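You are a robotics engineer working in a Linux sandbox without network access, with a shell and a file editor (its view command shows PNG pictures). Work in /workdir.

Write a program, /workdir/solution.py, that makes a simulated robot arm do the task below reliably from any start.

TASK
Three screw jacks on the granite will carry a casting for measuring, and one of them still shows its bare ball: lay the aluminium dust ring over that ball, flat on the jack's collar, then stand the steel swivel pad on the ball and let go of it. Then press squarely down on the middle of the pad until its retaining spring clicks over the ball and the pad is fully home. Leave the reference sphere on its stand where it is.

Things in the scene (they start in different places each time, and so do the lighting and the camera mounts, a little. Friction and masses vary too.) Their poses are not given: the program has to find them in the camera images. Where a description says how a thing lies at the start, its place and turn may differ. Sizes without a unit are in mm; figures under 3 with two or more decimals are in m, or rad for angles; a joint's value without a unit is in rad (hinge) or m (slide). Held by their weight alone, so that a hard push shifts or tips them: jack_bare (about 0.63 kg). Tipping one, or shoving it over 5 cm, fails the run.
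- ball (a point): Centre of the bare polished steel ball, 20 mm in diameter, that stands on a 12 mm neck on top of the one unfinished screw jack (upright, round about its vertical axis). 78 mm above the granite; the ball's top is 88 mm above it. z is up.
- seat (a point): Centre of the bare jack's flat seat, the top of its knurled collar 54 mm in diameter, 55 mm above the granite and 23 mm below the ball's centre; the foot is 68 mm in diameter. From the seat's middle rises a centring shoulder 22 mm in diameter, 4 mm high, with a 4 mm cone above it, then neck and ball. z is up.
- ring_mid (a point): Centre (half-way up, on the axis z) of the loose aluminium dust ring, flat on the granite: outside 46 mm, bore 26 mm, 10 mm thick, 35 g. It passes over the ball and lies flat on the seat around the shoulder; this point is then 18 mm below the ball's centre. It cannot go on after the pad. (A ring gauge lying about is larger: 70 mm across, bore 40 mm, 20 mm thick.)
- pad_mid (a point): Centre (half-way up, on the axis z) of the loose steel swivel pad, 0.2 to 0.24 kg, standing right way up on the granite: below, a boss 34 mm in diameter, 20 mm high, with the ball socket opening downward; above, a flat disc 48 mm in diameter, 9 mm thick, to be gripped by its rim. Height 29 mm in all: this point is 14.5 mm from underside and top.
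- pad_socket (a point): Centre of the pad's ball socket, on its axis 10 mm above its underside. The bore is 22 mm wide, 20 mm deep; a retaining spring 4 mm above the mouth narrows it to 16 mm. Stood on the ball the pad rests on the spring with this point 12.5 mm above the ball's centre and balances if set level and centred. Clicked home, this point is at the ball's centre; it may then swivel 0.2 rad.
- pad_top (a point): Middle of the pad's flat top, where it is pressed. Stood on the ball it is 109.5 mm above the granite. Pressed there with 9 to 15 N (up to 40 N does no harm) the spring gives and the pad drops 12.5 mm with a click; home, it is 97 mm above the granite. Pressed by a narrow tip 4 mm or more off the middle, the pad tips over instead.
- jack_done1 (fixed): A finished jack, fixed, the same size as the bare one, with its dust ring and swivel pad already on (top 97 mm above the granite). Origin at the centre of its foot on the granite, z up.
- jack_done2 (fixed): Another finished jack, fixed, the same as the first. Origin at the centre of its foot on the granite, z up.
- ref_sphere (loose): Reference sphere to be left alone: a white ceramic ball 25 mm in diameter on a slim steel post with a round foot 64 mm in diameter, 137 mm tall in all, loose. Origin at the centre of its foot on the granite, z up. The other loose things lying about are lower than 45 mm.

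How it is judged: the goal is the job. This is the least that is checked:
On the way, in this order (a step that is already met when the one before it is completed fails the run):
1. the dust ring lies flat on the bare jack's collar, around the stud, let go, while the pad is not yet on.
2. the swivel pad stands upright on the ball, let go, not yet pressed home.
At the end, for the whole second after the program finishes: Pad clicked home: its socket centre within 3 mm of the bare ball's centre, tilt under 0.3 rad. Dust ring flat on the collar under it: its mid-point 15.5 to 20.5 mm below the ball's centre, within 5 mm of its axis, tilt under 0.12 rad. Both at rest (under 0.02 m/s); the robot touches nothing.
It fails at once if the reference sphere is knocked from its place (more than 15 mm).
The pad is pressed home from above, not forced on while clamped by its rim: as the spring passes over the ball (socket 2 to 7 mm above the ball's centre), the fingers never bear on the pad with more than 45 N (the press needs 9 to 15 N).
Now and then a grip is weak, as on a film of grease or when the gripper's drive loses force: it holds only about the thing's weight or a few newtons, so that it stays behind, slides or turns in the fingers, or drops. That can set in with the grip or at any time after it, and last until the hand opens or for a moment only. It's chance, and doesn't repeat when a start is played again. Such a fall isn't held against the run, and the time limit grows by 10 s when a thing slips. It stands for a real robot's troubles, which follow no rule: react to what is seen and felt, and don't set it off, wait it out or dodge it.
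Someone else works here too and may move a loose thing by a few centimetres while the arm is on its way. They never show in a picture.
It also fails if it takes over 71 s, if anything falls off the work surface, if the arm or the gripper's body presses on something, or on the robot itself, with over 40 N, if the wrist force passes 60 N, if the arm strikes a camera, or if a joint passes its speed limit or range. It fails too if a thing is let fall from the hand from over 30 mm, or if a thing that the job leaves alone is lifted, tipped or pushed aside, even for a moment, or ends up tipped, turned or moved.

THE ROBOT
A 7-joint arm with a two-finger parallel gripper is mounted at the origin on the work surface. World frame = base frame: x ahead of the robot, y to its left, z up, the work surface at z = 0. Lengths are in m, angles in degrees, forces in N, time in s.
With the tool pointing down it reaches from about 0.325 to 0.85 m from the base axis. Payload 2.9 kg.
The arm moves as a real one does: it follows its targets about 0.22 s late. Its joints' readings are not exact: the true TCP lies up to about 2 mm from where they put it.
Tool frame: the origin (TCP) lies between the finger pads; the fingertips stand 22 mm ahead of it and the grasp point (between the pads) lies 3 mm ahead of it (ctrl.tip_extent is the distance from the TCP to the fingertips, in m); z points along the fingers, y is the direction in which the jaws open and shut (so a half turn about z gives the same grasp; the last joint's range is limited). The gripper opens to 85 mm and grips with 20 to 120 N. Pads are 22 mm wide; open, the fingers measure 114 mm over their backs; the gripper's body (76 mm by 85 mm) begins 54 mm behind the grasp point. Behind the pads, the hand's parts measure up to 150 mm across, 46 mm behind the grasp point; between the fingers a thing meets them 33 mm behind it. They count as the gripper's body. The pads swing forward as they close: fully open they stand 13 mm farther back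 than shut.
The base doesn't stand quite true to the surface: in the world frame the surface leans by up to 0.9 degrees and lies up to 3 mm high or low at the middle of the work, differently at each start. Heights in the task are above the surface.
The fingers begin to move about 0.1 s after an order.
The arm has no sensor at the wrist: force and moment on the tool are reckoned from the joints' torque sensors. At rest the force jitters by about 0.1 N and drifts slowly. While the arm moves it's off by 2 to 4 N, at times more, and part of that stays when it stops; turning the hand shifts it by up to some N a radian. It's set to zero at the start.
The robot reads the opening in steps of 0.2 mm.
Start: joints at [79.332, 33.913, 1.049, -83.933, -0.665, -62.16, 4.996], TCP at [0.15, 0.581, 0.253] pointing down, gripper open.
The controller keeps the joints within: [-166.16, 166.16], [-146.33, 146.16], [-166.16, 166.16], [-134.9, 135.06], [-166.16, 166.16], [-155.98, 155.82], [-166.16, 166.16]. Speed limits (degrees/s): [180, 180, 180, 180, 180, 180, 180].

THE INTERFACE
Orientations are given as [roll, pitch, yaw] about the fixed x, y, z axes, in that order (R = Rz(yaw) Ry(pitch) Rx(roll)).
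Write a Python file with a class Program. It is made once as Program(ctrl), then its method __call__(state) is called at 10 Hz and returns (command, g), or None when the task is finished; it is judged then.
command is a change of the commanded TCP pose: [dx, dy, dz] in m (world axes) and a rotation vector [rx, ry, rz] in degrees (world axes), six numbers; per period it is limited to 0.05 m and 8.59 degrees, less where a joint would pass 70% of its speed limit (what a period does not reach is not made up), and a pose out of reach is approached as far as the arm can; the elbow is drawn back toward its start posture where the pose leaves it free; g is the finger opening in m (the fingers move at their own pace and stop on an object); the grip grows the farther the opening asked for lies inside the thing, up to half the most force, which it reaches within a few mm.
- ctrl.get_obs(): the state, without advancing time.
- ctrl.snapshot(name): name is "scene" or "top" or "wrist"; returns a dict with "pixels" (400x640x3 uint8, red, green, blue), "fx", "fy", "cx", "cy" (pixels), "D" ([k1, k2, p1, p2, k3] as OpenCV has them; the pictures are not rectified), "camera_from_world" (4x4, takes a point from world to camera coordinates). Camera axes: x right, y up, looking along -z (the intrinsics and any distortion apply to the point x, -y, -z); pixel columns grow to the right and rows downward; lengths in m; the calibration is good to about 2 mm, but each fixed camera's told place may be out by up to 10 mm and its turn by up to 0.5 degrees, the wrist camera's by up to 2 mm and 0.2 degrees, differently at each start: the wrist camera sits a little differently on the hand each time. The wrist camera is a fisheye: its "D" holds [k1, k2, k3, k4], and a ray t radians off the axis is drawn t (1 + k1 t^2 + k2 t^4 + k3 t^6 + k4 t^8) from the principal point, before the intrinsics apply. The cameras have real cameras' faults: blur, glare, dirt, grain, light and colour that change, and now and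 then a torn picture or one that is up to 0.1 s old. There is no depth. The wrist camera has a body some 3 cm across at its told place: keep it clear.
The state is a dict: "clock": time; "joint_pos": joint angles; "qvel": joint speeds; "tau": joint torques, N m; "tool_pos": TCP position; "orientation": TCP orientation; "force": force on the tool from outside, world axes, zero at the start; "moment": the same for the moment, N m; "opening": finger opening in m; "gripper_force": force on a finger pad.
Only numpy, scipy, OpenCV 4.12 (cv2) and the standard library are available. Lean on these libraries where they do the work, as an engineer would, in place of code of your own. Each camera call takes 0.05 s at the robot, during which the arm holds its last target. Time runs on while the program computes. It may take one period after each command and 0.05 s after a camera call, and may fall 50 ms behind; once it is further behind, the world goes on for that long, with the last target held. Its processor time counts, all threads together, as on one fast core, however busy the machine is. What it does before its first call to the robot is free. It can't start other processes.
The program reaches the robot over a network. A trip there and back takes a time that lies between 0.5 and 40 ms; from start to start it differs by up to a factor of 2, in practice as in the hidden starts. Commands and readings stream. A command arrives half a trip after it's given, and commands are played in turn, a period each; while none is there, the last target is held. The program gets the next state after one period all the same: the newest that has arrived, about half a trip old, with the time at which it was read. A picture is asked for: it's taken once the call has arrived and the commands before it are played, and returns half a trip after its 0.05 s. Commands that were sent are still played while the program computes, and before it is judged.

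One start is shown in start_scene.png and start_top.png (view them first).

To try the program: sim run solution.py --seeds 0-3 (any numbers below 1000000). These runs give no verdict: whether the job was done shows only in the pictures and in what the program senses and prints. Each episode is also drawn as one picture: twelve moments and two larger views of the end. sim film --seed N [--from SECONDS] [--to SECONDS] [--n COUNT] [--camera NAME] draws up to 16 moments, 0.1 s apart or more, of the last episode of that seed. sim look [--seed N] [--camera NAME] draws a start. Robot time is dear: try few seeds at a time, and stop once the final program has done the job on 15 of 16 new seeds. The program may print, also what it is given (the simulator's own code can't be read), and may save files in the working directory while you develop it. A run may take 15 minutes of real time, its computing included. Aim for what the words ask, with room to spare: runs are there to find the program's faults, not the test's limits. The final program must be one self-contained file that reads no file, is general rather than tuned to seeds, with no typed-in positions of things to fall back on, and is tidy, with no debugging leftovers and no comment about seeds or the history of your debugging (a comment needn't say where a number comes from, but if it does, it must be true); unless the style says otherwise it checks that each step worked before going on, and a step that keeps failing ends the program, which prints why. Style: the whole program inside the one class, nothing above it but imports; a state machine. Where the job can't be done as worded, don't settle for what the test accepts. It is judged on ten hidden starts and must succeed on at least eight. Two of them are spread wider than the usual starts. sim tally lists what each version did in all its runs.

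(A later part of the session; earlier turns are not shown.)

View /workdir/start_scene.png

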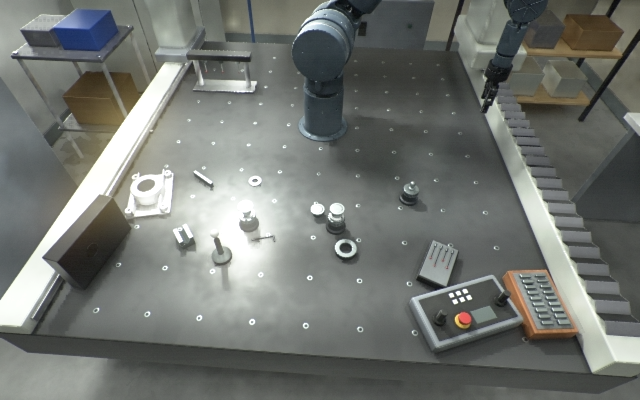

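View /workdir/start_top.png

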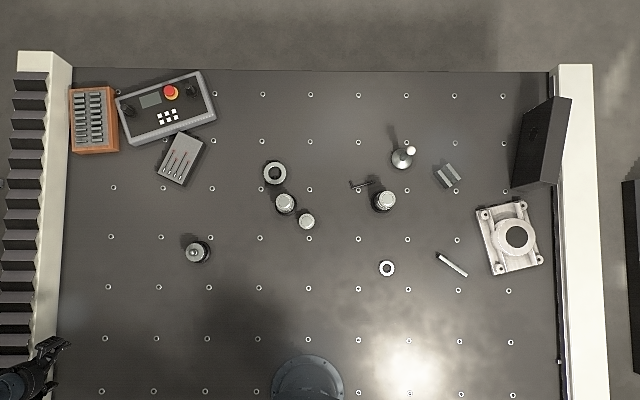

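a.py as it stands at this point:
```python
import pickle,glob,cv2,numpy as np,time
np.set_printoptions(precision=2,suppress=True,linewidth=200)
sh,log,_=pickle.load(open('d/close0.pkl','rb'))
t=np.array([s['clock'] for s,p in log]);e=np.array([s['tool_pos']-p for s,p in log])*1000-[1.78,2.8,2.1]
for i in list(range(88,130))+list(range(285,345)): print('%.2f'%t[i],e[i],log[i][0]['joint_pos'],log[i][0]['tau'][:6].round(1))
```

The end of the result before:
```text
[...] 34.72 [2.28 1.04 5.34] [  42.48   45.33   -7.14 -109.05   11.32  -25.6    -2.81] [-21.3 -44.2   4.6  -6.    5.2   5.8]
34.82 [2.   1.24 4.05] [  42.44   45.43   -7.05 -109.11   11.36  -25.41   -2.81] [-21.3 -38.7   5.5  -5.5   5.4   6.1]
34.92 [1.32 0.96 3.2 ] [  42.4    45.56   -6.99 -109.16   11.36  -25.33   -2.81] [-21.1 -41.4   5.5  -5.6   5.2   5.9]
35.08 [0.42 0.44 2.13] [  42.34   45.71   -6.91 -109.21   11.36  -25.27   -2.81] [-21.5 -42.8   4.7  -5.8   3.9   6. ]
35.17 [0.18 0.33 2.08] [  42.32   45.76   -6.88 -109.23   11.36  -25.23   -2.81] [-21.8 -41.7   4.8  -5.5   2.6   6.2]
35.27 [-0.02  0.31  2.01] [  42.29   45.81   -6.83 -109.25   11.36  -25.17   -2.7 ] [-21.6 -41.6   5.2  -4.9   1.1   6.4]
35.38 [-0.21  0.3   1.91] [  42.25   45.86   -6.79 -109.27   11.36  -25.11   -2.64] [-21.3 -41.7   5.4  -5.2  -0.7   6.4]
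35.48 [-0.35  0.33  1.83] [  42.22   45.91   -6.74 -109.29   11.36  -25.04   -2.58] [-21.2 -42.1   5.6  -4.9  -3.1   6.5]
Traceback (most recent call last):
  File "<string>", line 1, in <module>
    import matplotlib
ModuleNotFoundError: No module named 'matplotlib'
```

```bash
cd /workdir; cat > solution.py <<'E'
import itertools

import cv2
import numpy as np
from scipy.ndimage import gaussian_filter
from scipy.optimize import least_squares
from scipy.spatial.transform import Rotation


class Program:
    """Lays the dust ring on the bare jack, stands the swivel pad on its ball and presses it home.

    A state machine: each state is a generator that yields once per control period and
    returns the name of the next state. Lengths are in m, angles in degrees, forces in N.
    """

    PERIOD = 0.1
    MAX_TRIES = 4

    # Circles that show each kind of thing: (radius, height, +1 if brighter inside, else -1).
    # The centre of the first one is the thing's reference point.
    CIRCLES = {
        "ring": [(0.023, 0.010, 1), (0.013, 0.010, -1)],
        "pad": [(0.024, 0.029, 1)],
        "jack": [(0.027, 0.055, 1)],
        "done": [(0.024, 0.097, 1)],
        "gauge": [(0.035, 0.020, 1), (0.020, 0.020, -1)],
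        "sphere": [(0.0125, 0.1245, 1), (0.032, 0.006, 1)],
    }
    # Upright cylinders that enclose each kind of thing: (radius, top).
    BULK = {
        "ring": [(0.023, 0.010)],
        "pad": [(0.024, 0.029)],
        "jack": [(0.034, 0.020), (0.027, 0.065), (0.010, 0.088)],
        "done": [(0.034, 0.020), (0.027, 0.065), (0.024, 0.097)],
        "gauge": [(0.035, 0.020)],
        "sphere": [(0.032, 0.020), (0.015, 0.137)],
    }
    THINGS = {"ring": "ring", "pad": "pad", "jack": "jack", "done1": "done", "done2": "done",
              "gauge": "gauge", "sphere": "sphere"}
    # Boxes that enclose the hand: (centre x, half x, half y, underside above the TCP).
    HAND = [(0, 0.012, 0.047, -0.022), (0, 0.016, 0.060, 0.010), (0, 0.020, 0.075, 0.030),
            (0, 0.038, 0.043, 0.051), (0.060, 0.040, 0.020, 0.100)]

    BALL_ABOVE_SEAT = 0.023
    STANDING_TOP = 0.0545       # pad's top above the seat, resting on its spring
    HOME_TOP = 0.042            # the same, clicked home
    TIPS_ABOVE_GRANITE = {"ring": 0.0025, "pad": 0.010}
    OPEN = 0.064
    SQUEEZE = 0.008

    AREA = (0.26, 0.82, -0.52, 0.52)    # x and y limits of the granite that is searched
    CELL = 0.002
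    SURVEY = [(0.46, 0.27, 0.23), (0.46, 0.0, 0.23), (0.46, -0.27, 0.23)]
    TRAVEL_Z = 0.185
    # Share of a command that the arm has yet to carry out, by the command's age.
    LAG = ([0.1, 0.2, 0.3, 0.4, 0.5, 0.6], [1.0, 0.88, 0.42, 0.12, 0.03, 0.0])

    def __init__(self, ctrl):
        cv2.setNumThreads(1)
        self.ctrl = ctrl
        self.obs = None
        self.machine = self.run()
        self.aim = self.last_aim = None     # x, y, z, yaw
        self.sink = None                    # speed limit downward, while feeling for contact
        self.sent = []
        self.unstamped = None
        self.grip = self.OPEN
        self.part = "ring"
        self.tries = {}
        self.refused_yaws = []
        self.views = []
        self.grasp = None
        # Kalman filter: wrist camera's shift and turn, surface height and slopes, then each thing.
        self.slot = {name: slice(9 + 3 * i, 12 + 3 * i) for i, name in enumerate(self.THINGS)}
        self.x = np.zeros(9 + 3 * len(self.THINGS))
        self.P = np.zeros((self.x.size, self.x.size))
        self.P[:9, :9] = np.diag([0.0012] * 3 + [0.002] * 3 + [0.003, 0.009, 0.009]) ** 2

    def __call__(self, state):
        self.obs = state
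        if self.aim is None:
            self.aim = np.r_[state["tool_pos"], state["orientation"][2]]
            self.last_aim = self.aim.copy()
        if self.unstamped is not None:
            self.sent = self.sent[-7:] + [(state["clock"] - self.PERIOD, self.unstamped)]
        try:
            next(self.machine)
        except StopIteration:
            return None
        self.unstamped = self.servo()
        return self.unstamped.copy(), self.grip

    # ------------------------------------------------------------------ states

    def run(self):
        state = "survey"
        while state is not None:
            state = yield from getattr(self, state)()

    def retry(self, state, why):
        """Goes on to `state` after a failed step, or ends the program if it keeps failing."""
        key = (self.part, state)
        self.tries[key] = self.tries.get(key, 0) + 1
        if self.tries[key] >= self.MAX_TRIES:
            print(f"Stopped: {why}, and trying again has not helped.")
            return "withdraw"
        print(f"{self.obs['clock']:.1f} s: {why}; trying again.")
        return state

    def survey(self):
        """Finds everything from the top camera and three wrist pictures."""
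        self.grip = 0.085
        self.views = [self.take("top")]
        yield from self.rise()
        for point in self.SURVEY:
            yield from self.move(point, 0.0, speed=0.55)
            yield from self.wait(0.4)
            self.views.append(self.take("wrist"))
        found = self.identify(self.views)
        if found is None:
            return self.retry("survey", "the jacks, ring, pad and sphere were not all seen")
        for name, xy in found.items():
            self.put(name, xy)
        for view, name in itertools.product(self.views[1:], ("gauge", "done1", "done2", "jack", "pad")):
            if np.linalg.norm(self.at(name)[:2] - view["C"][:2]) < 0.25:
                self.update(name, view, self.sight(view, name, 0.008), 0.0008)
        return "pick"

    def pick(self):
        """Brings the open fingers down around the part, looking again at each stage."""
        part = self.part
        self.grip = self.OPEN
        height = self.TIPS_ABOVE_GRANITE[part] + self.reach(self.width(part))
        yaw = self.choose_yaw(part, height)
        yield from self.rise()
        yield from self.move(np.r_[self.at(part)[:2], self.TRAVEL_Z], yaw, speed=0.45)
        yield from self.wait(0.4)
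        before = self.at(part)
        self.loosen(part, 0.03)
        if not self.look(part, 0.07):
            return self.retry("search", f"the {part} is not where it was")
        self.check_sphere()
        if np.linalg.norm(self.at(part) - before) > 0.008:
            yield from self.move(np.r_[self.at(part)[:2], self.TRAVEL_Z], self.choose_yaw(part, height))
            yield from self.wait(0.2)

        for lift in (0.035, 0.0):
            before = self.at(part)
            goal = self.base(part) + (0, 0, height + lift)
            if lift:
                yield from self.move(goal, speed=0.16)
                yield from self.settle(0.0015)
            elif (yield from self.lower_to(goal, 0.006, 0.05, 0.012)) and self.tcp()[2] > goal[2] + 0.003:
                self.refused_yaws.append(self.aim[3])
                return self.retry("pick", f"the fingers met something beside the {part}")
            if not self.look(part, 0.05) or np.linalg.norm((self.at(part) - before)[:2]) > 0.005:
                return self.retry("pick", f"the {part} has moved")
        return "close"

    def close(self):
        """Grips the part, notes how it lies in the hand and tests the grip with a short lift."""
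        part = self.part
        self.grip = self.width(part) - self.SQUEEZE
        yield from self.wait_for_fingers()
        if not self.gripping():
            yield from self.let_go()
            return self.retry("pick", f"the fingers did not close on the {part}")
        self.loosen(part, 0.002)
        view = self.take("wrist")
        seen = self.sight(view, part, 0.006)
        if seen is None:
            yield from self.let_go()
            return self.retry("pick", f"the {part} cannot be seen between the fingers")
        self.grasp = dict(view=view, seen=seen, tcp=self.tcp(), turn=self.turn(), yaw=self.aim[3])
        self.update(part, view, seen, 0.0001)
        across = self.turn().apply([0, 1, 0])
        self.fuse(self.rows(part, across[None]), [across @ self.tcp()], [[0.0002 ** 2]])

        yield from self.move(self.aim[:3] + (0, 0, 0.022), speed=0.08)
        yield from self.wait(0.3)
        if not self.held_true():
            return "put_back"
        return "carry"

    def carry(self):
        """Carries the part to the jack, measures the jack and lines the part up above the ball."""
        yaw = self.choose_yaw("jack", 0.075 if self.part == "ring" else 0.11)
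        hang = self.grasp["tcp"][2] - self.base(self.part)[2]
        ahead = self.attitude(yaw).apply([1, 0, 0])
        outlook = self.at("jack")[:2] - 0.035 * ahead[:2]
        z = self.carry_height(outlook) + hang
        for point, turn, speed in ((np.r_[self.aim[:2], z], None, 0.2), (np.r_[outlook, z], yaw, 0.27)):
            if not (yield from self.move(point, turn, speed, self.gripping)):
                return "dropped"
        yield from self.wait(0.4)
        self.loosen("jack", 0.03 if self.part == "ring" else 0.0005)
        seen = self.look("jack", 0.06)
        self.check_sphere()
        if not self.held_true():
            return "put_back"
        if not seen:
            return self.retry("put_back", "the bare jack cannot be seen")

        above = self.over_jack(0.033 + 0.008 + self.CIRCLES[self.part][0][1])
        if self.aim[2] > above[2] + 0.03:
            yield from self.move(np.r_[above[:2], self.aim[2]], speed=0.1)
        yield from self.move(above, speed=0.1)
        yield from self.settle(0.001)
        self.look("jack", 0.004)
        if not self.held_true():
            return "put_back"
        return "lay_ring" if self.part == "ring" else "stand_pad"

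    def lay_ring(self):
        """Lowers the ring over the ball until it is felt to lie on the seat."""
        goal = self.over_jack(0.010)
        self.aim[:2] = goal[:2]
        yield from self.settle(0.0007)
        touched = yield from self.lower_to(goal - (0, 0, 0.004), 0.008, 0.03, 0.005)
        if not self.gripping():
            return "dropped"
        if not touched or self.tcp()[2] > goal[2] + 0.003:
            return self.retry("back_off", "the ring did not come down on the seat")
        up = np.array([[0, 0, 1.0]])
        rise = self.tcp()[2] - self.grasp["tcp"][2]
        self.fuse(self.rows("jack", up) - self.rows("ring", up), [rise - 0.010], [[0.0003 ** 2]])
        yield from self.let_go()
        self.part, self.refused_yaws = "pad", []
        return "pick"

    def stand_pad(self):
        """Lowers the pad until its spring rests on the ball, and lets go."""
        goal = self.over_jack(self.STANDING_TOP)
        self.aim[:2] = goal[:2]
        yield from self.settle(0.0004, 2.5)
        yield from self.lower_to(goal - (0, 0, 0.001), 0.005, 0.012, 0.004, 3.5)
        if not self.gripping():
            return "dropped"
        if self.tcp()[2] > goal[2] + 0.003:
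            return self.retry("back_off", "the pad's socket missed the ball")
        yield from self.let_go()
        return "check_pad"

    def check_pad(self):
        """Looks whether the pad stands on the ball."""
        top = self.on_axis(self.STANDING_TOP)
        yield from self.move(top + (0, 0, self.ctrl.tip_extent + 0.008), speed=0.1)
        yield from self.wait(0.3)
        for _ in range(3):
            view = self.take("wrist")
            seen = self.sight(view, "pad", 0.008, top)
            if seen is not None:
                return "press"
        return self.retry("search", "the pad does not stand on the ball")

    def press(self):
        """Presses the middle of the pad with the shut fingertips until it is home."""
        self.grip = 0.0
        tips = np.array([0, 0, self.ctrl.tip_extent])
        self.aim[:3] = self.on_axis(self.STANDING_TOP + 0.006) + tips
        yield from self.wait_for_fingers()
        yield from self.settle(0.0007)
        home = self.on_axis(self.HOME_TOP) + tips
        blocked = yield from self.lower(home + (0, 0, 0.004), 0.010, 24)
        if not blocked:
            blocked = yield from self.lower(home - (0, 0, 0.004), 0.004, 7)
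        depth = self.tcp()[2] - home[2]
        yield from self.move(home + (0, 0, 0.035), speed=0.1)
        if not blocked or abs(depth) > 0.0035:
            return self.retry("press", "the pad was not felt to be home")
        print("The ring is on and the pad is home.")
        return "withdraw"

    def withdraw(self):
        yield from self.move(self.aim[:3] + (0, 0, 0.02))
        yield from self.wait(0.3)

    def back_off(self):
        """Lifts the part clear of the ball, to measure the jack afresh."""
        yield from self.move(self.over_jack(0.075), speed=0.08)
        self.loosen("jack", 0.005)
        return "carry"

    def put_back(self):
        """Sets a part that has slipped down where it came from, to grip it afresh."""
        if not self.gripping():
            return "dropped"
        source = self.grasp["tcp"]
        if np.linalg.norm(self.aim[:2] - source[:2]) > 0.005:
            z = max(self.aim[2], self.carry_height(source[:2]) + 0.05)
            for point, yaw in ((np.r_[self.aim[:2], z], None), (np.r_[source[:2], z], self.grasp["yaw"])):
                if not (yield from self.move(point, yaw, 0.27, self.gripping)):
                    return "dropped"
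            yield from self.move(source + (0, 0, 0.025), speed=0.15)
        yield from self.lower(source, 0.012, 8)
        yield from self.let_go()
        return self.retry("pick", f"the {self.part} slipped in the fingers")

    def dropped(self):
        self.aim[:3] = self.tcp()
        yield from self.let_go()
        return self.retry("search", f"the {self.part} was dropped")

    def search(self):
        """Looks for a lost part around the hand."""
        self.grip = 0.085
        yield from self.rise()
        centre = self.aim[:2].copy()
        views = []
        for side in (-0.05, 0.05):
            yield from self.move((centre[0] - 0.03, centre[1] + side, 0.22), 0.0)
            yield from self.wait(0.4)
            views.append(self.take("wrist"))
        for score, xy in self.peaks(self.vote(views, self.part), 4):
            if score > 0.5 and all(np.linalg.norm(xy - self.at(name)[:2]) > 0.04
                                   for name in self.THINGS if name not in ("ring", "pad")):
                self.put(self.part, xy)
                self.views = views
                return "pick"
        return self.retry("survey", f"the {self.part} was not found near the hand")

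    # ------------------------------------------------------------------ motion

    def tcp(self):
        return np.array(self.obs["tool_pos"])

    def turn(self):
        return Rotation.from_euler("xyz", self.obs["orientation"], degrees=True)

    def attitude(self, yaw):
        """The hand square to the granite."""
        lean = Rotation.from_rotvec([self.x[8], -self.x[7], 0])
        return lean * Rotation.from_euler("xyz", [180, 0, yaw], degrees=True)

    def pending(self):
        """Motion that has been ordered but not yet made."""
        return sum((np.interp(self.obs["clock"] - t, *self.LAG) * c for t, c in self.sent), np.zeros(6))

    def servo(self):
        """Follows the aim on the measured pose, allowing for the arm's lag and its joints' friction."""
        pending = self.pending()
        step = self.aim - self.last_aim
        error = self.last_aim[:3] - self.tcp()
        travelling = np.linalg.norm(step[:3]) > 0.004 or np.linalg.norm(pending[:3]) > 0.015
        if travelling:
            shift = step[:3] + 0.15 * (error - pending[:3])
        else:
            shift = step[:3] + 0.5 * (error + np.clip(error, -0.0004, 0.0004) * (1, 1, 0) - pending[:3])
        if self.sink is not None:
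            shift[2] = max(self.aim[2] - self.tcp()[2] - pending[2], -self.sink * self.PERIOD)
        twist = (self.attitude(self.last_aim[3]) * self.turn().inv()).as_rotvec(degrees=True)
        spin = 0.2 * (twist - pending[3:]) + (0, 0, step[3])
        self.last_aim = self.aim.copy()
        return np.r_[shift, spin]

    def wait(self, seconds):
        for _ in range(round(seconds / self.PERIOD)):
            yield

    def move(self, point, yaw=None, speed=0.3, while_=lambda: True):
        """A smooth straight move; returns False if it was cut short by its condition."""
        start = self.aim.copy()
        change = np.r_[point, start[3] if yaw is None else yaw] - start
        length = np.linalg.norm(change[:3])
        if length < 0.0005 and abs(change[3]) < 0.5:
            return True
        seconds = max(length / speed + speed / 1.2, abs(change[3]) / 68 + 0.3, 0.4)
        count = int(np.ceil(seconds / self.PERIOD))
        ramp = np.minimum(np.minimum(np.arange(1, count + 1), np.arange(count, 0, -1)), 4.0)
        for share in np.cumsum(ramp) / ramp.sum():
            self.aim = start + share * change
            yield
            if not while_():
                return False
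        return True

    def rise(self):
        if self.aim[2] < self.TRAVEL_Z:
            yield from self.move(np.r_[self.aim[:2], self.TRAVEL_Z], speed=0.25)

    def settle(self, tolerance, seconds=1.5):
        """Waits until the hand rests within the tolerance of its aim, sideways."""
        for _ in range(round(seconds / self.PERIOD)):
            last = self.tcp()
            yield
            error = self.aim[:3] - self.tcp()
            if (np.linalg.norm(error[:2]) < tolerance and abs(error[2]) < 0.002
                    and np.linalg.norm(self.tcp() - last) < tolerance / 2):
                return

    def lower(self, goal, speed, limit):
        """Goes down to the goal; stops and returns True if the upward force grows by `limit`."""
        forces = [self.obs["force"][2]]
        self.aim[:3], self.sink = goal, speed
        touched = False
        for _ in range(round(((self.tcp()[2] - goal[2] + 0.006) / speed + 1) / self.PERIOD)):
            yield
            touched = self.obs["force"][2] - np.median(forces) > limit
            if touched or self.tcp()[2] + self.pending()[2] < goal[2] + 0.0003:
                break
            forces.append(self.obs["force"][2])
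        self.sink = None
        if touched:
            self.aim[2] = self.last_aim[2] = self.tcp()[2]
        return touched

    def lower_to(self, goal, last, speed, creep, limit=6):
        """Goes down briskly, then creeps the `last` part of the way; True if something was touched."""
        if (yield from self.lower(goal + (0, 0, last), speed, 8)):
            return True
        if (yield from self.lower(goal, creep, limit)):
            return True
        yield from self.wait(0.3)
        return False

    # ------------------------------------------------------------------ hand

    def width(self, part):
        return 2 * self.CIRCLES[part][0][0]

    def reach(self, opening):
        """How far the fingertips stand ahead of the TCP; they swing back as they open."""
        return self.ctrl.tip_extent - 0.013 * (opening / 0.085) ** 2.7

    def wait_for_fingers(self):
        yield from self.wait(0.3)
        for _ in range(15):
            last = self.obs["opening"]
            yield
            if abs(self.obs["opening"] - last) < 0.0003:
                return

    def let_go(self):
        self.grip = self.OPEN
        yield from self.wait_for_fingers()

    def gripping(self):
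        return abs(self.obs["opening"] - self.width(self.part)) < 0.003

    def held_true(self):
        """Whether the part still lies in the fingers as it did when they closed."""
        if not self.gripping():
            return False
        first = self.grasp["seen"]
        for _ in range(3):
            view = dict(self.grasp["view"], grey=self.take("wrist")["grey"])
            seen = self.fit_circles(view, self.part, first["centre"])
            if seen is not None and np.linalg.norm(seen["centre"] - first["centre"]) < 0.001:
                return True
        return False

    def over_jack(self, top):
        """Where the TCP must be for the held part's top to be this far above the seat, on its axis."""
        offset = self.grasp["turn"].inv().apply(self.at(self.part) - self.grasp["tcp"])
        return self.on_axis(top) - self.attitude(self.aim[3]).apply(offset)

    # ------------------------------------------------------------------ planning

    def obstacles(self, but):
        """(name, radius, top) of the cylinders in the hand's way."""
        return [(name, radius, top) for name, kind in self.THINGS.items()
                if name not in (but, self.part, "ring") for radius, top in self.BULK[kind]]

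    def choose_yaw(self, name, height):
        """The hand's turn, with the TCP at `height` over a thing, that keeps it best clear of the rest."""
        centre = self.at(name)[:2]
        radial = np.degrees(np.arctan2(centre[1], centre[0]))
        clutter = self.clutter(name) if name == self.part else None

        def cost(yaw):
            axes = self.attitude(yaw).as_matrix()[:2, :2]
            gap = 0.03
            for other, radius, top in self.obstacles(name):
                local = (self.at(other)[:2] - centre) @ axes
                for x, half_x, half_y, under in self.HAND:
                    if height + under < top + 0.008:
                        outside = np.maximum(np.abs(local - (x, 0)) - (half_x, half_y), 0)
                        gap = min(gap, np.linalg.norm(outside) - radius)
            total = ((0.03 - gap) / 0.012) ** 2 + abs(yaw - self.aim[3]) / 400 + abs(yaw - radial) / 400
            total += 3 * sum(abs((yaw - bad + 90) % 180 - 90) < 30 for bad in self.refused_yaws)
            total += self.glare(-0.5 * axes[:, 0])
            if clutter is not None:
                x, y = np.abs(clutter @ axes).T
                total += min(np.count_nonzero((x < 0.018) & (y < 0.054)) / 40, 2.5)
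            return total

        return min(radial + np.arange(-110, 111, 10), key=cost)

    def carry_height(self, destination):
        """Height for the held part's underside that clears all on the way to the destination."""
        path = np.linspace(self.aim[:2], destination, 40)
        by_sphere = np.linalg.norm(path - self.at("sphere")[:2], axis=1).min() < 0.11
        return self.base("jack")[2] + (0.155 if by_sphere else 0.115)

    # ------------------------------------------------------------------ where things are

    def at(self, name):
        return self.x[self.slot[name]].copy()

    def base(self, name):
        return self.at(name) - (0, 0, self.CIRCLES[self.THINGS[name]][0][1])

    def on_axis(self, height):
        """The point on the bare jack's axis at this height above its seat."""
        return self.at("jack") + height * np.array([-self.x[7], -self.x[8], 1])

    def rows(self, name, matrix):
        H = np.zeros((len(matrix), self.x.size))
        H[:, self.slot[name]] = matrix
        return H

    def put(self, name, xy):
        """Starts a thing's estimate afresh, standing on the granite."""
        slot = self.slot[name]
        F = np.eye(self.x.size)
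        F[slot] = 0
        F[slot.stop - 1, 6:9] = 1, xy[0] - 0.55, xy[1]
        self.x, self.P = F @ self.x, F @ self.P @ F.T
        self.x[slot] += *xy, self.CIRCLES[self.THINGS[name]][0][1]
        self.P[slot, slot] += np.diag([0.005, 0.005, 0.0007]) ** 2

    def loosen(self, name, sigma):
        """Allows for the thing having shifted sideways."""
        slot = self.slot[name]
        self.P[slot, slot] += np.diag([sigma, sigma, 0.01 * sigma]) ** 2

    def fuse(self, H, measured, noise):
        gain = self.P @ H.T @ np.linalg.inv(H @ self.P @ H.T + noise)
        self.x = self.x + gain @ (measured - H @ self.x)
        self.P = self.P - gain @ H @ self.P
        self.P = (self.P + self.P.T) / 2

    def update(self, name, view, seen, pose_error):
        """Fuses a sighting: the thing lies on the ray from the camera through the centre seen."""
        if seen is None:
            return
        ray = seen["centre"] - view["C"]
        across = np.c_[np.eye(2), -ray[:2] / ray[2]]
        H = self.rows(name, across)
        H[:, 0:3] = -across @ view["R"].T
        H[:, 3:6] = -across @ np.cross(view["R"], ray).T
        measured = across @ seen["centre"]
        noise = seen["cov"] + pose_error ** 2 * np.eye(2)
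        miss = measured - H @ self.x
        if miss @ np.linalg.solve(H @ self.P @ H.T + noise, miss) > 16:
            self.loosen(name, np.linalg.norm(miss))
        self.fuse(H, measured, noise)

    def look(self, name, reach):
        """Measures a thing with the wrist camera; two pictures must agree."""
        sightings = []
        for _ in range(4):
            view = self.take("wrist")
            seen = self.sight(view, name, reach)
            if seen is None:
                continue
            if any(np.linalg.norm(seen["centre"] - other["centre"]) < 0.001 for other in sightings):
                self.update(name, view, seen, 0.0012 * np.linalg.norm(seen["centre"] - view["C"]))
                self.latest = view
                return True
            sightings.append(seen)
        return False

    def check_sphere(self):
        """Follows the reference sphere if someone has moved it."""

    # ------------------------------------------------------------------ pictures

    def take(self, camera):
        return self.make_view(self.ctrl.snapshot(camera), camera == "wrist")

    def make_view(self, shot, fisheye):
        pose = np.diag([1.0, -1, -1, 1]) @ shot["camera_from_world"]
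        return dict(grey=cv2.transform(shot["pixels"].astype(np.float32), np.full((1, 3), 1 / 3)),
                    K=np.array([[shot["fx"], 0, shot["cx"]], [0, shot["fy"], shot["cy"]], [0, 0, 1]]),
                    D=np.asarray(shot["D"], float), fisheye=fisheye,
                    R=pose[:3, :3], C=-pose[:3, :3].T @ pose[:3, 3])

    def plan_view(self, view, corner, shape, cell):
        """The picture redrawn on the level plane through `corner`, rows along x and columns along y,
        and a mask of where it shows the scene rather than the hand or the picture's border."""
        offset = (view["C"] - corner) / cell
        K = np.array([[offset[2], 0, offset[1]], [0, offset[2], offset[0]], [0, 0, 1]])
        R = np.array([[0, 1, 0], [1, 0, 0], [0, 0, -1.0]]) @ view["R"].T
        model = cv2.fisheye if view["fisheye"] else cv2
        u, v = model.initUndistortRectifyMap(view["K"], view["D"], R, K, shape[::-1], cv2.CV_32FC1)
        rows, columns = view["grey"].shape
        visible = (u > 8) & (u < columns - 8) & (v > 8) & (v < rows - 8)
        if view["fisheye"]:
            visible &= (v < 240) | ((v < 285) & (abs(u - view["K"][0, 2]) < 50))
        return cv2.remap(view["grey"], u, v, cv2.INTER_LINEAR, borderMode=cv2.BORDER_REPLICATE), visible

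    def slopes(self, image):
        """Brightness gradient, scaled so that a clear edge has length 1 and grain much less."""
        image = cv2.GaussianBlur(image, (0, 0), 0.9)
        gx, gy = cv2.Sobel(image, -1, 0, 1, scale=1 / 8), cv2.Sobel(image, -1, 1, 0, scale=1 / 8)
        size = cv2.magnitude(gx, gy)
        size = cv2.magnitude(size, np.full_like(size, 2 * np.median(size[::4, ::4]) + 1))
        size = np.maximum(size, 0.7 * cv2.dilate(size, np.ones((3, 3))))
        return gx / size, gy / size

    def match(self, view, kind, corner, shape, cell):
        """How well the thing's circles fit, from 0 to 1, were it standing at each cell of a grid."""
        circles = self.CIRCLES[kind]
        total, last_height = 0, None
        for radius, height, sign in circles:
            if height != last_height:
                image, visible = self.plan_view(view, corner + (0, 0, height), shape, cell)
                (gx, gy), last_height = self.slopes(image), height
            n = int(radius / cell) + 3
            kx, ky = np.mgrid[-n:n + 1, -n:n + 1].astype(np.float32)
            r = np.hypot(kx, ky) + 1e-6
            band = np.exp(-0.5 * ((r - radius / cell) / 0.6) ** 2)
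            band *= -sign / band.sum() / r
            total = total + cv2.filter2D(gx, -1, band * kx) + cv2.filter2D(gy, -1, band * ky)
        return total / len(circles), visible

    def vote(self, views, kind):
        """The match over the whole area, averaged over the views, steep ones counting most."""
        x0, x1, y0, y1 = self.AREA
        shape = round((x1 - x0) / self.CELL), round((y1 - y0) / self.CELL)
        x, y = np.indices(shape, np.float32) * self.CELL
        total, weights = 0, 0.1
        for view in views:
            score, visible = self.match(view, kind, np.array([x0, y0, self.x[6]]), shape, self.CELL)
            dx, dy, dz = view["C"] - (x0, y0, self.CIRCLES[kind][0][1])
            if view["fisheye"]:
                weight, slack = visible * dz ** 2 / (dz ** 2 + (x - dx) ** 2 + (y - dy) ** 2), 3
            else:
                weight, slack = 0.5 * visible, 17
            score = cv2.dilate(score, cv2.getStructuringElement(cv2.MORPH_ELLIPSE, (slack, slack)))
            total, weights = total + weight * score, weights + weight
        return cv2.GaussianBlur(total / weights, (0, 0), 0.8)

    def peaks(self, score, count):
        found = []
        for _ in range(count):
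            _, best, _, (j, i) = cv2.minMaxLoc(score)
            found.append((best, np.array(self.AREA[::2]) + self.CELL * np.array([i, j])))
            cv2.circle(score, (j, i), round(0.04 / self.CELL), -1, -1)
        return found

    def identify(self, views):
        """The best-fitting set of places in which no two things overlap, or None."""
        places = {kind: self.peaks(self.vote(views, kind), count) for kind, count in
                  (("ring", 1), ("gauge", 1), ("sphere", 1), ("done", 4), ("jack", 5), ("pad", 6))}
        best, best_total = None, 0
        for choice in itertools.product(*(places[kind] for kind in self.THINGS.values())):
            scores, xy = zip(*choice)
            if sum(scores) > best_total and min(scores) > 0.3 and all(
                    np.linalg.norm(a - b) > 0.045 for a, b in itertools.combinations(xy[1:], 2)):
                best, best_total = dict(zip(self.THINGS, xy)), sum(scores)
        return best

    def sight(self, view, name, reach, expected=None):
        """Finds a thing in one wrist picture, within `reach` of where it is expected."""
        kind = self.THINGS[name]
        radius, height, _ = self.CIRCLES[kind][0]
        expected = self.at(name) if expected is None else expected
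        cell = 0.0015
        n = int((reach + radius) / cell) + 6
        corner = expected - (n * cell, n * cell, height)
        score, _ = self.match(view, kind, corner, (2 * n + 1, 2 * n + 1), cell)
        distance = np.hypot(*(np.indices(score.shape) - n)) * cell
        score[distance > reach] = -1
        i, j = np.unravel_index(np.argmax(score - distance), score.shape)
        if score[i, j] < 0.25:
            return None
        return self.fit_circles(view, kind, corner + (i * cell, j * cell, height))

    def fit_circles(self, view, kind, centre):
        """Fits a thing's top circles to the edges near them; None if too little of them shows."""
        circles = self.CIRCLES[kind]
        cell, step = 0.0004, 0.0002
        n = int(circles[0][0] / cell) + 20
        corner = centre - (n * cell, n * cell, 0)
        image, _ = self.plan_view(view, corner, (2 * n + 1, 2 * n + 1), cell)
        angles = np.linspace(0, 2 * np.pi, 72, endpoint=False)
        outward = np.c_[np.cos(angles), np.sin(angles)]
        usable = np.ones(len(angles), bool)
        if kind == "jack" and self.part == "pad":
            # The dust ring hides the seat's far edge.
            toward = (view["C"] - centre)[:2]
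            usable = outward @ toward > -0.2 * np.linalg.norm(toward)
        centre = centre.copy()
        for window in (12, 7):
            offsets = np.arange(-window - 6, window + 7) * step
            rows, edges, weights = [], [], []
            for radius, _, sign in circles:
                points = (centre - corner)[:2] + outward[:, None] * (radius + offsets)[:, None]
                points = (points / cell).astype(np.float32)
                profile = cv2.remap(image, points[..., 1], points[..., 0], cv2.INTER_LINEAR)
                fall = -sign * gaussian_filter(profile, (0.7, 2), order=(0, 1), mode=("wrap", "nearest"))
                peak = 6 + np.argmax(fall[:, 6:-6], axis=1)
                a, b, c = (fall[np.arange(len(angles)), peak + k] for k in (-1, 0, 1))
                good = usable & (b > a) & (b > c) & (b > max(0.5, 0.12 * np.percentile(b, 80)))
                a, b, c = a[good], b[good], c[good]
                edges.append(offsets[peak[good]] + step * (a - c) / (2 * (a - 2 * b + c)))
                rows.append(np.c_[outward[good], np.full(good.sum(), sign)])
                weights.append(b)
            A, edge, weight = np.vstack(rows), np.concatenate(edges) * 1000, np.concatenate(weights)
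            if len(edge) < 16:
                return None
            weight = np.sqrt(np.minimum(weight / np.median(weight), 1))
            # Unknowns, in mm: the centre's shift, and the bloom that makes bright faces look larger.
            system = np.vstack([A * weight[:, None], np.tile([0, 0, 0.3], (8, 1))])
            target = np.r_[edge * weight, np.zeros(8)]
            fit = least_squares(lambda p: system @ p - target, np.zeros(3), lambda p: system.copy(),
                                loss="cauchy", f_scale=0.35, max_nfev=15).x
            centre[:2] += fit[:2] / 1000
        inliers = np.abs(A @ fit - edge) < 0.6
        cover = inliers.sum() / (len(angles) * len(circles))
        if cover < 0.25:
            return None
        information = A[inliers].T @ A[inliers] / 12 / 0.25 ** 2 + np.diag([0.01, 0.01, 1 / 0.4 ** 2])
        return dict(centre=centre, cov=np.linalg.inv(information)[:2, :2] * 1e-6, cover=cover, bloom=fit[2])

    def clutter(self, name):
        """Points around a part, relative to it, where the granite is not bare."""
        centre = self.base(name)
        view = min((v for v in self.views if v["fisheye"]), key=lambda v: np.linalg.norm(v["C"] - centre))
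        n = 40
        image, visible = self.plan_view(view, centre - (n * self.CELL, n * self.CELL, -0.008),
                                        (2 * n + 1, 2 * n + 1), self.CELL)
        points = (np.argwhere(visible & (cv2.magnitude(*self.slopes(image)) > 0.8)) - n) * self.CELL
        return points[np.linalg.norm(points, axis=1) > 0.034]

    def glare(self, slope):
        """How washed out the granite looks, from 0 to 1, along a downward ray of this slope."""
        shares = []
        for view in self.views:
            if view["fisheye"]:
                corner = view["C"] + 0.2 * np.r_[slope - 0.15, -1]
                image, _ = self.plan_view(view, corner, (13, 13), 0.005)
                shares.append(np.mean(image > 245))
        return np.mean(shares)
E
cat > devtail.py <<'E'


import pickle, time, os
_Base = Program
class Program(_Base):
    VERB = int(open('verb').read())
    def __init__(s, ctrl):
        super().__init__(ctrl); s.log=[]; s.shots=[]; s.fits=[]; s.name=''; s.tag='%d'%(time.time()*1000%1e9)
        np.set_printoptions(precision=2,suppress=True,linewidth=200)
        print('tag',s.tag); s.trail=[]
    def say(s,*a):
        if s.VERB: print('%5.1f'%s.obs['clock'],*a)
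    def run(s):
        state='survey'
        while state is not None:
            s.name=state; s.say('==',state,s.part,'yaw %.0f'%s.aim[3]); s.trail.append('%s@%.0f'%(state,s.obs['clock']))
            if state in('pick','check_pad'): s.say('   mount',s.x[:3]*1e3,np.degrees(s.x[3:6]),'plane',s.x[6]*1e3,np.degrees(s.x[7:9]))
            state=yield from getattr(s,state)()
        print(' '.join(s.trail)); s.dump()
    def dump(s):
        pickle.dump(dict(log=s.log,shots=s.shots,fits=s.fits),open('d/r_%s.pkl'%s.tag,'wb'))
    def make_view(s,shot,f):
        v=super().make_view(shot,f); s.shots.append(dict(shot,t=s.obs['clock'],state=s.name,fisheye=f,part=s.part)); return v
    def fit_circles(s,view,kind,c):
        r=super().fit_circles(view,kind,c)
        s.fits.append(dict(i=len(s.shots)-1,kind=kind,c0=c,r=r,R=view['R'],C=view['C'],state=s.name,t=s.obs['clock']))
        return r
    def update(s,name,view,seen,pe):
        b=s.at(name); super().update(name,view,seen,pe)
        if s.name!='survey' and seen: s.say('   see',name,'cover %.2f bloom %.2f'%(seen['cover'],seen['bloom']),'at',s.at(name)*1e3,'moved',(s.at(name)-b)*1e3)
    def held_true(s):
        r=super().held_true(); f=s.fits[-1]['r']
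        s.say('   held',r,'open %.1f F %.0f'%(s.obs['opening']*1e3,s.obs['gripper_force']),f and ((f['centre']-s.grasp['seen']['centre'])*1e3,round(f['cover'],2)))
        return r
    def lower(s,goal,*a,**k):
        r=yield from super().lower(goal,*a,**k)
        s.say('   lower',a,r,'tcp-goal',(s.tcp()-goal)*1e3,'F',s.obs['force']); return r
    def __call__(s,st):
        try: r=super().__call__(st)
        except Exception:
            s.dump(); raise
        s.log.append(dict(st,aim=s.aim.copy(),state=s.name,cmd=None if r is None else r[0],g=s.grip))
        if st['clock']>69 and len(s.log)%20==0: s.dump()
        return r
E
cat > go.sh <<'E'
#!/bin/bash
echo ${2:-1} > verb; cat solution.py devtail.py > dev.py; sim run dev.py --seeds $1
E
chmod +x go.sh
cat > a.py <<'E'
import pickle,glob,cv2,numpy as np,time,itertools
from solution import Program
np.set_printoptions(precision=2,suppress=True,linewidth=200)
for f in ['d/close0.pkl']+sorted(glob.glob('d/sv*'))[:4]:
    sh=pickle.load(open(f,'rb'))[0]
    p=Program(None);t=time.time()
    views=[p.make_view(s,s['name']=='wrist') for s in sh[:5] if s['name']!='scene'];p.views=views
    found=p.identify(views);print(time.time()-t,{k:(v*1000).round().tolist() for k,v in found.items()})
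    for n,xy in found.items(): p.put(n,xy)
    t=time.time()
    for view, name in itertools.product(views[1:], ("gauge", "done1", "done2", "jack", "pad")):
        if np.linalg.norm(p.at(name)[:2] - view["C"][:2]) < 0.25:
            s=p.sight(view,name,.008);b=p.at(name);p.update(name,view,s,.0008);print('  ',name,s and (round(s['cover'],2),round(s['bloom'],2),(s['centre']-b)*1e3))
    print(time.time()-t,p.x[:3]*1e3,np.degrees(p.x[3:6]),p.x[6]*1e3,np.degrees(p.x[7:9]))
    p.aim=np.zeros(4);t=time.time();print(p.choose_yaw('ring',.022),time.time()-t)
    for s in sh[5:]:
        if s['tag'] in('ring','pad','jack'):
            v=p.make_view(s,True);n=s['tag'];t=time.time();r=p.sight(v,n,.05);b=p.at(n);p.update(n,v,r,.00025)
            print(n,r and (round(r['cover'],2),round(r['bloom'],2),(r['centre']-b)*1e3),p.at(n)*1e3,p.x[:3]*1e3,time.time()-t)
E
python3 a.py
```

```text
0.6396210193634033 {'ring': [432.0, -190.0], 'pad': [450.0, 62.0], 'jack': [394.0, 330.0], 'done1': [570.0, -350.0], 'done2': [596.0, 140.0], 'gauge': [694.0, 160.0], 'sphere': [682.0, -220.0]}
   gauge (np.float64(0.78), np.float64(0.32), array([ 2.05, -2.37,  0.  ]))
   done2 (np.float64(0.83), np.float64(0.36), array([ 0.41, -2.02,  0.  ]))
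   jack (np.float64(0.47), np.float64(0.54), array([ 0.45, -1.31,  0.  ]))
   pad (np.float64(0.97), np.float64(0.75), array([ 0.77, -1.78,  0.  ]))
   gauge (np.float64(0.82), np.float64(0.52), array([-2.46,  1.42,  0.  ]))
   done2 (np.float64(0.94), np.float64(0.53), array([-1.98,  1.12,  0.  ]))
   pad (np.float64(0.53), np.float64(0.6), array([-1.95, -0.47,  0.  ]))
   done1 (np.float64(0.92), np.float64(-0.53), array([-1.81,  2.75,  0.  ]))
0.04981064796447754 [-0.11 -0.2   0.31] [-0.   -0.09  0.16] 2.223635882158793 [0.09 0.24]
26.259395465093412 0.009369611740112305
ring (np.float64(0.91), np.float64(0.87), array([0.19, 0.  , 0.  ])) [ 432.34 -189.45   11.21] [-0.08 -0.19  0.31] 0.008692741394042969
ring (np.float64(0.86), np.float64(0.6), array([ 0.26, -0.67,  0.  ])) [ 432.16 -189.53    9.93] [-0.16 -0.13  0.25] 0.009602546691894531
ring (np.float64(0.88), np.float64(0.77), array([-0.28, -1.83,  0.  ])) [ 432.64 -190.63   10.47] [ 0.81 -0.35  0.21] 0.008800983428955078
ring (np.float64(0.66), np.float64(0.92), array([0.55, 0.36, 0.  ])) [ 432.61 -190.73   10.23] [ 0.85 -0.34  0.2 ] 0.008622169494628906
pad (np.float64(1.0), np.float64(0.55), array([-0.94,  1.07,  0.  ])) [450.32  61.18  31.3 ] [ 0.9  -0.32  0.23] 0.005896568298339844
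pad (np.float64(0.97), np.float64(0.37), array([-0.65,  0.56,  0.  ])) [450.29  61.17  31.41] [ 0.89 -0.32  0.23] 0.006023406982421875
jack (np.float64(0.43), np.float64(0.58), array([0.38, 1.18, 0.  ])) [397.05 327.06  58.76] [ 0.91 -0.45  0.18] 0.007314920425415039
jack (np.float64(0.9), np.float64(0.15), array([-1.61,  0.11,  0.  ])) [396.75 326.99  59.  ] [ 1.   -0.61  0.12] 0.006737232208251953
jack (np.float64(0.93), np.float64(0.19), array([-0.5, -1.3,  0. ])) [396.68 326.85  59.  ] [ 1.07 -0.59  0.12] 0.006325721740722656
jack (np.float64(0.62), np.float64(0.12), array([-0.66,  0.18,  0.  ])) [396.74 326.8   58.97] [ 1.05 -0.53  0.16] 0.006041765213012695
0.6401491165161133 {'ring': [512.0, -38.0], 'pad': [588.0, 104.0], 'jack': [500.0, -274.0], 'done1': [482.0, 242.0], 'done2': [704.0, -6.0], 'gauge': [672.0, 168.0], 'sphere': [666.0, -294.0]}
   gauge (np.float64(0.71), np.float64(-0.14), array([2.73, 0.57, 0.  ]))
   done1 (np.float64(0.85), np.float64(-0.2), array([ 1.05, -0.63,  0.  ]))
   pad (np.float64(1.0), np.float64(0.18), array([3.13, 1.46, 0.  ]))
   gauge (np.float64(0.5), np.float64(0.1), array([-2.6 , -1.31,  0.  ]))
   done1 (np.float64(0.92), np.float64(-0.2), array([-1.98,  0.79,  0.  ]))
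   done2 (np.float64(0.74), np.float64(-0.56), array([ 0.03, -0.3 ,  0.  ]))
   pad (np.float64(0.94), np.float64(-0.02), array([-2.23,  0.16,  0.  ]))
   jack (np.float64(0.93), np.float64(-0.06), array([-0.68,  1.53,  0.  ]))
0.050635337829589844 [ 0.07  0.14 -0.03] [ 0.   -0.1   0.22] -0.35288370558764726 [-0.19  0.01]
15.755361203945805 0.009587287902832031
0.611180305480957 {'ring': [596.0, -78.0], 'pad': [470.0, 84.0], 'jack': [454.0, -354.0], 'done1': [576.0, 40.0], 'done2': [358.0, 362.0], 'gauge': [642.0, 160.0], 'sphere': [678.0, -190.0]}
   gauge (np.float64(0.89), np.float64(-0.41), array([1.59, 0.62, 0.  ]))
   done1 (np.float64(0.76), np.float64(-0.46), array([2.62, 0.63, 0.  ]))
   done2 (np.float64(0.29), np.float64(0.43), array([3.23, 4.34, 0.  ]))
   pad (np.float64(0.89), np.float64(-0.68), array([ 0.92, -0.42,  0.  ]))
   gauge (np.float64(0.68), np.float64(0.42), array([-2.39,  0.95,  0.  ]))
   done1 (np.float64(0.88), np.float64(-0.66), array([-1.4 , -0.12,  0.  ]))
   pad (np.float64(0.9), np.float64(-0.66), array([-0.7 , -0.12,  0.  ]))
   jack (np.float64(0.93), np.float64(-1.16), array([-0.92, -1.72,  0.  ]))
0.051343441009521484 [0.23 0.13 0.08] [-0.01 -0.07  0.17] 0.26950642999787106 [0.08 0.  ]
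52.54393454382853 0.008059978485107422
0.6240499019622803 {'ring': [490.0, 60.0], 'pad': [582.0, -146.0], 'jack': [682.0, 52.0], 'done1': [422.0, 366.0], 'done2': [490.0, -172.0], 'gauge': [624.0, 136.0], 'sphere': [700.0, -268.0]}
   gauge (np.float64(0.89), np.float64(-0.49), array([2.41, 0.13, 0.  ]))
   done1 (np.float64(0.93), np.float64(-0.86), array([ 1.7 , -0.15,  0.  ]))
   gauge (np.float64(0.66), np.float64(0.37), array([-1.94,  0.09,  0.  ]))
   done2 (np.float64(0.93), np.float64(-0.92), array([0.73, 0.28, 0.  ]))
   jack (np.float64(0.96), np.float64(-0.37), array([0.48, 0.29, 0.  ]))
   pad (np.float64(0.97), np.float64(-0.56), array([0.46, 0.46, 0.  ]))
   done2 (np.float64(0.92), np.float64(-1.16), array([-1.3 , -3.25,  0.  ]))
   pad (np.float64(0.88), np.float64(-0.17), array([-1.37,  0.36,  0.  ]))
0.047954559326171875 [-0.07  0.16 -0.13] [-0.01 -0.06  0.16] -1.1104959727106938 [0.21 0.29]
6.981057406829788 0.008881092071533203
0.6217601299285889 {'ring': [576.0, 170.0], 'pad': [406.0, -232.0], 'jack': [688.0, 72.0], 'done1': [422.0, 286.0], 'done2': [602.0, -332.0], 'gauge': [664.0, 172.0], 'sphere': [644.0, -228.0]}
   gauge (np.float64(0.69), np.float64(-0.41), array([2.58, 1.45, 0.  ]))
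   done1 (np.float64(0.92), np.float64(-0.41), array([1.96, 0.65, 0.  ]))
   gauge (np.float64(0.48), np.float64(0.16), array([-3.22, -2.37,  0.  ]))
   jack (np.float64(0.88), np.float64(-0.73), array([0.47, 0.42, 0.  ]))
   done2 (np.float64(1.0), np.float64(-0.79), array([-0.18,  0.33,  0.  ]))
   pad (np.float64(0.99), np.float64(-0.38), array([-0.37,  1.81,  0.  ]))
0.0384066104888916 [ 0.21  0.2  -0.22] [-0.   -0.08  0.11] -1.6120345966934648 [-0.1  -0.17]
16.443379614855413 0.009124040603637695
```

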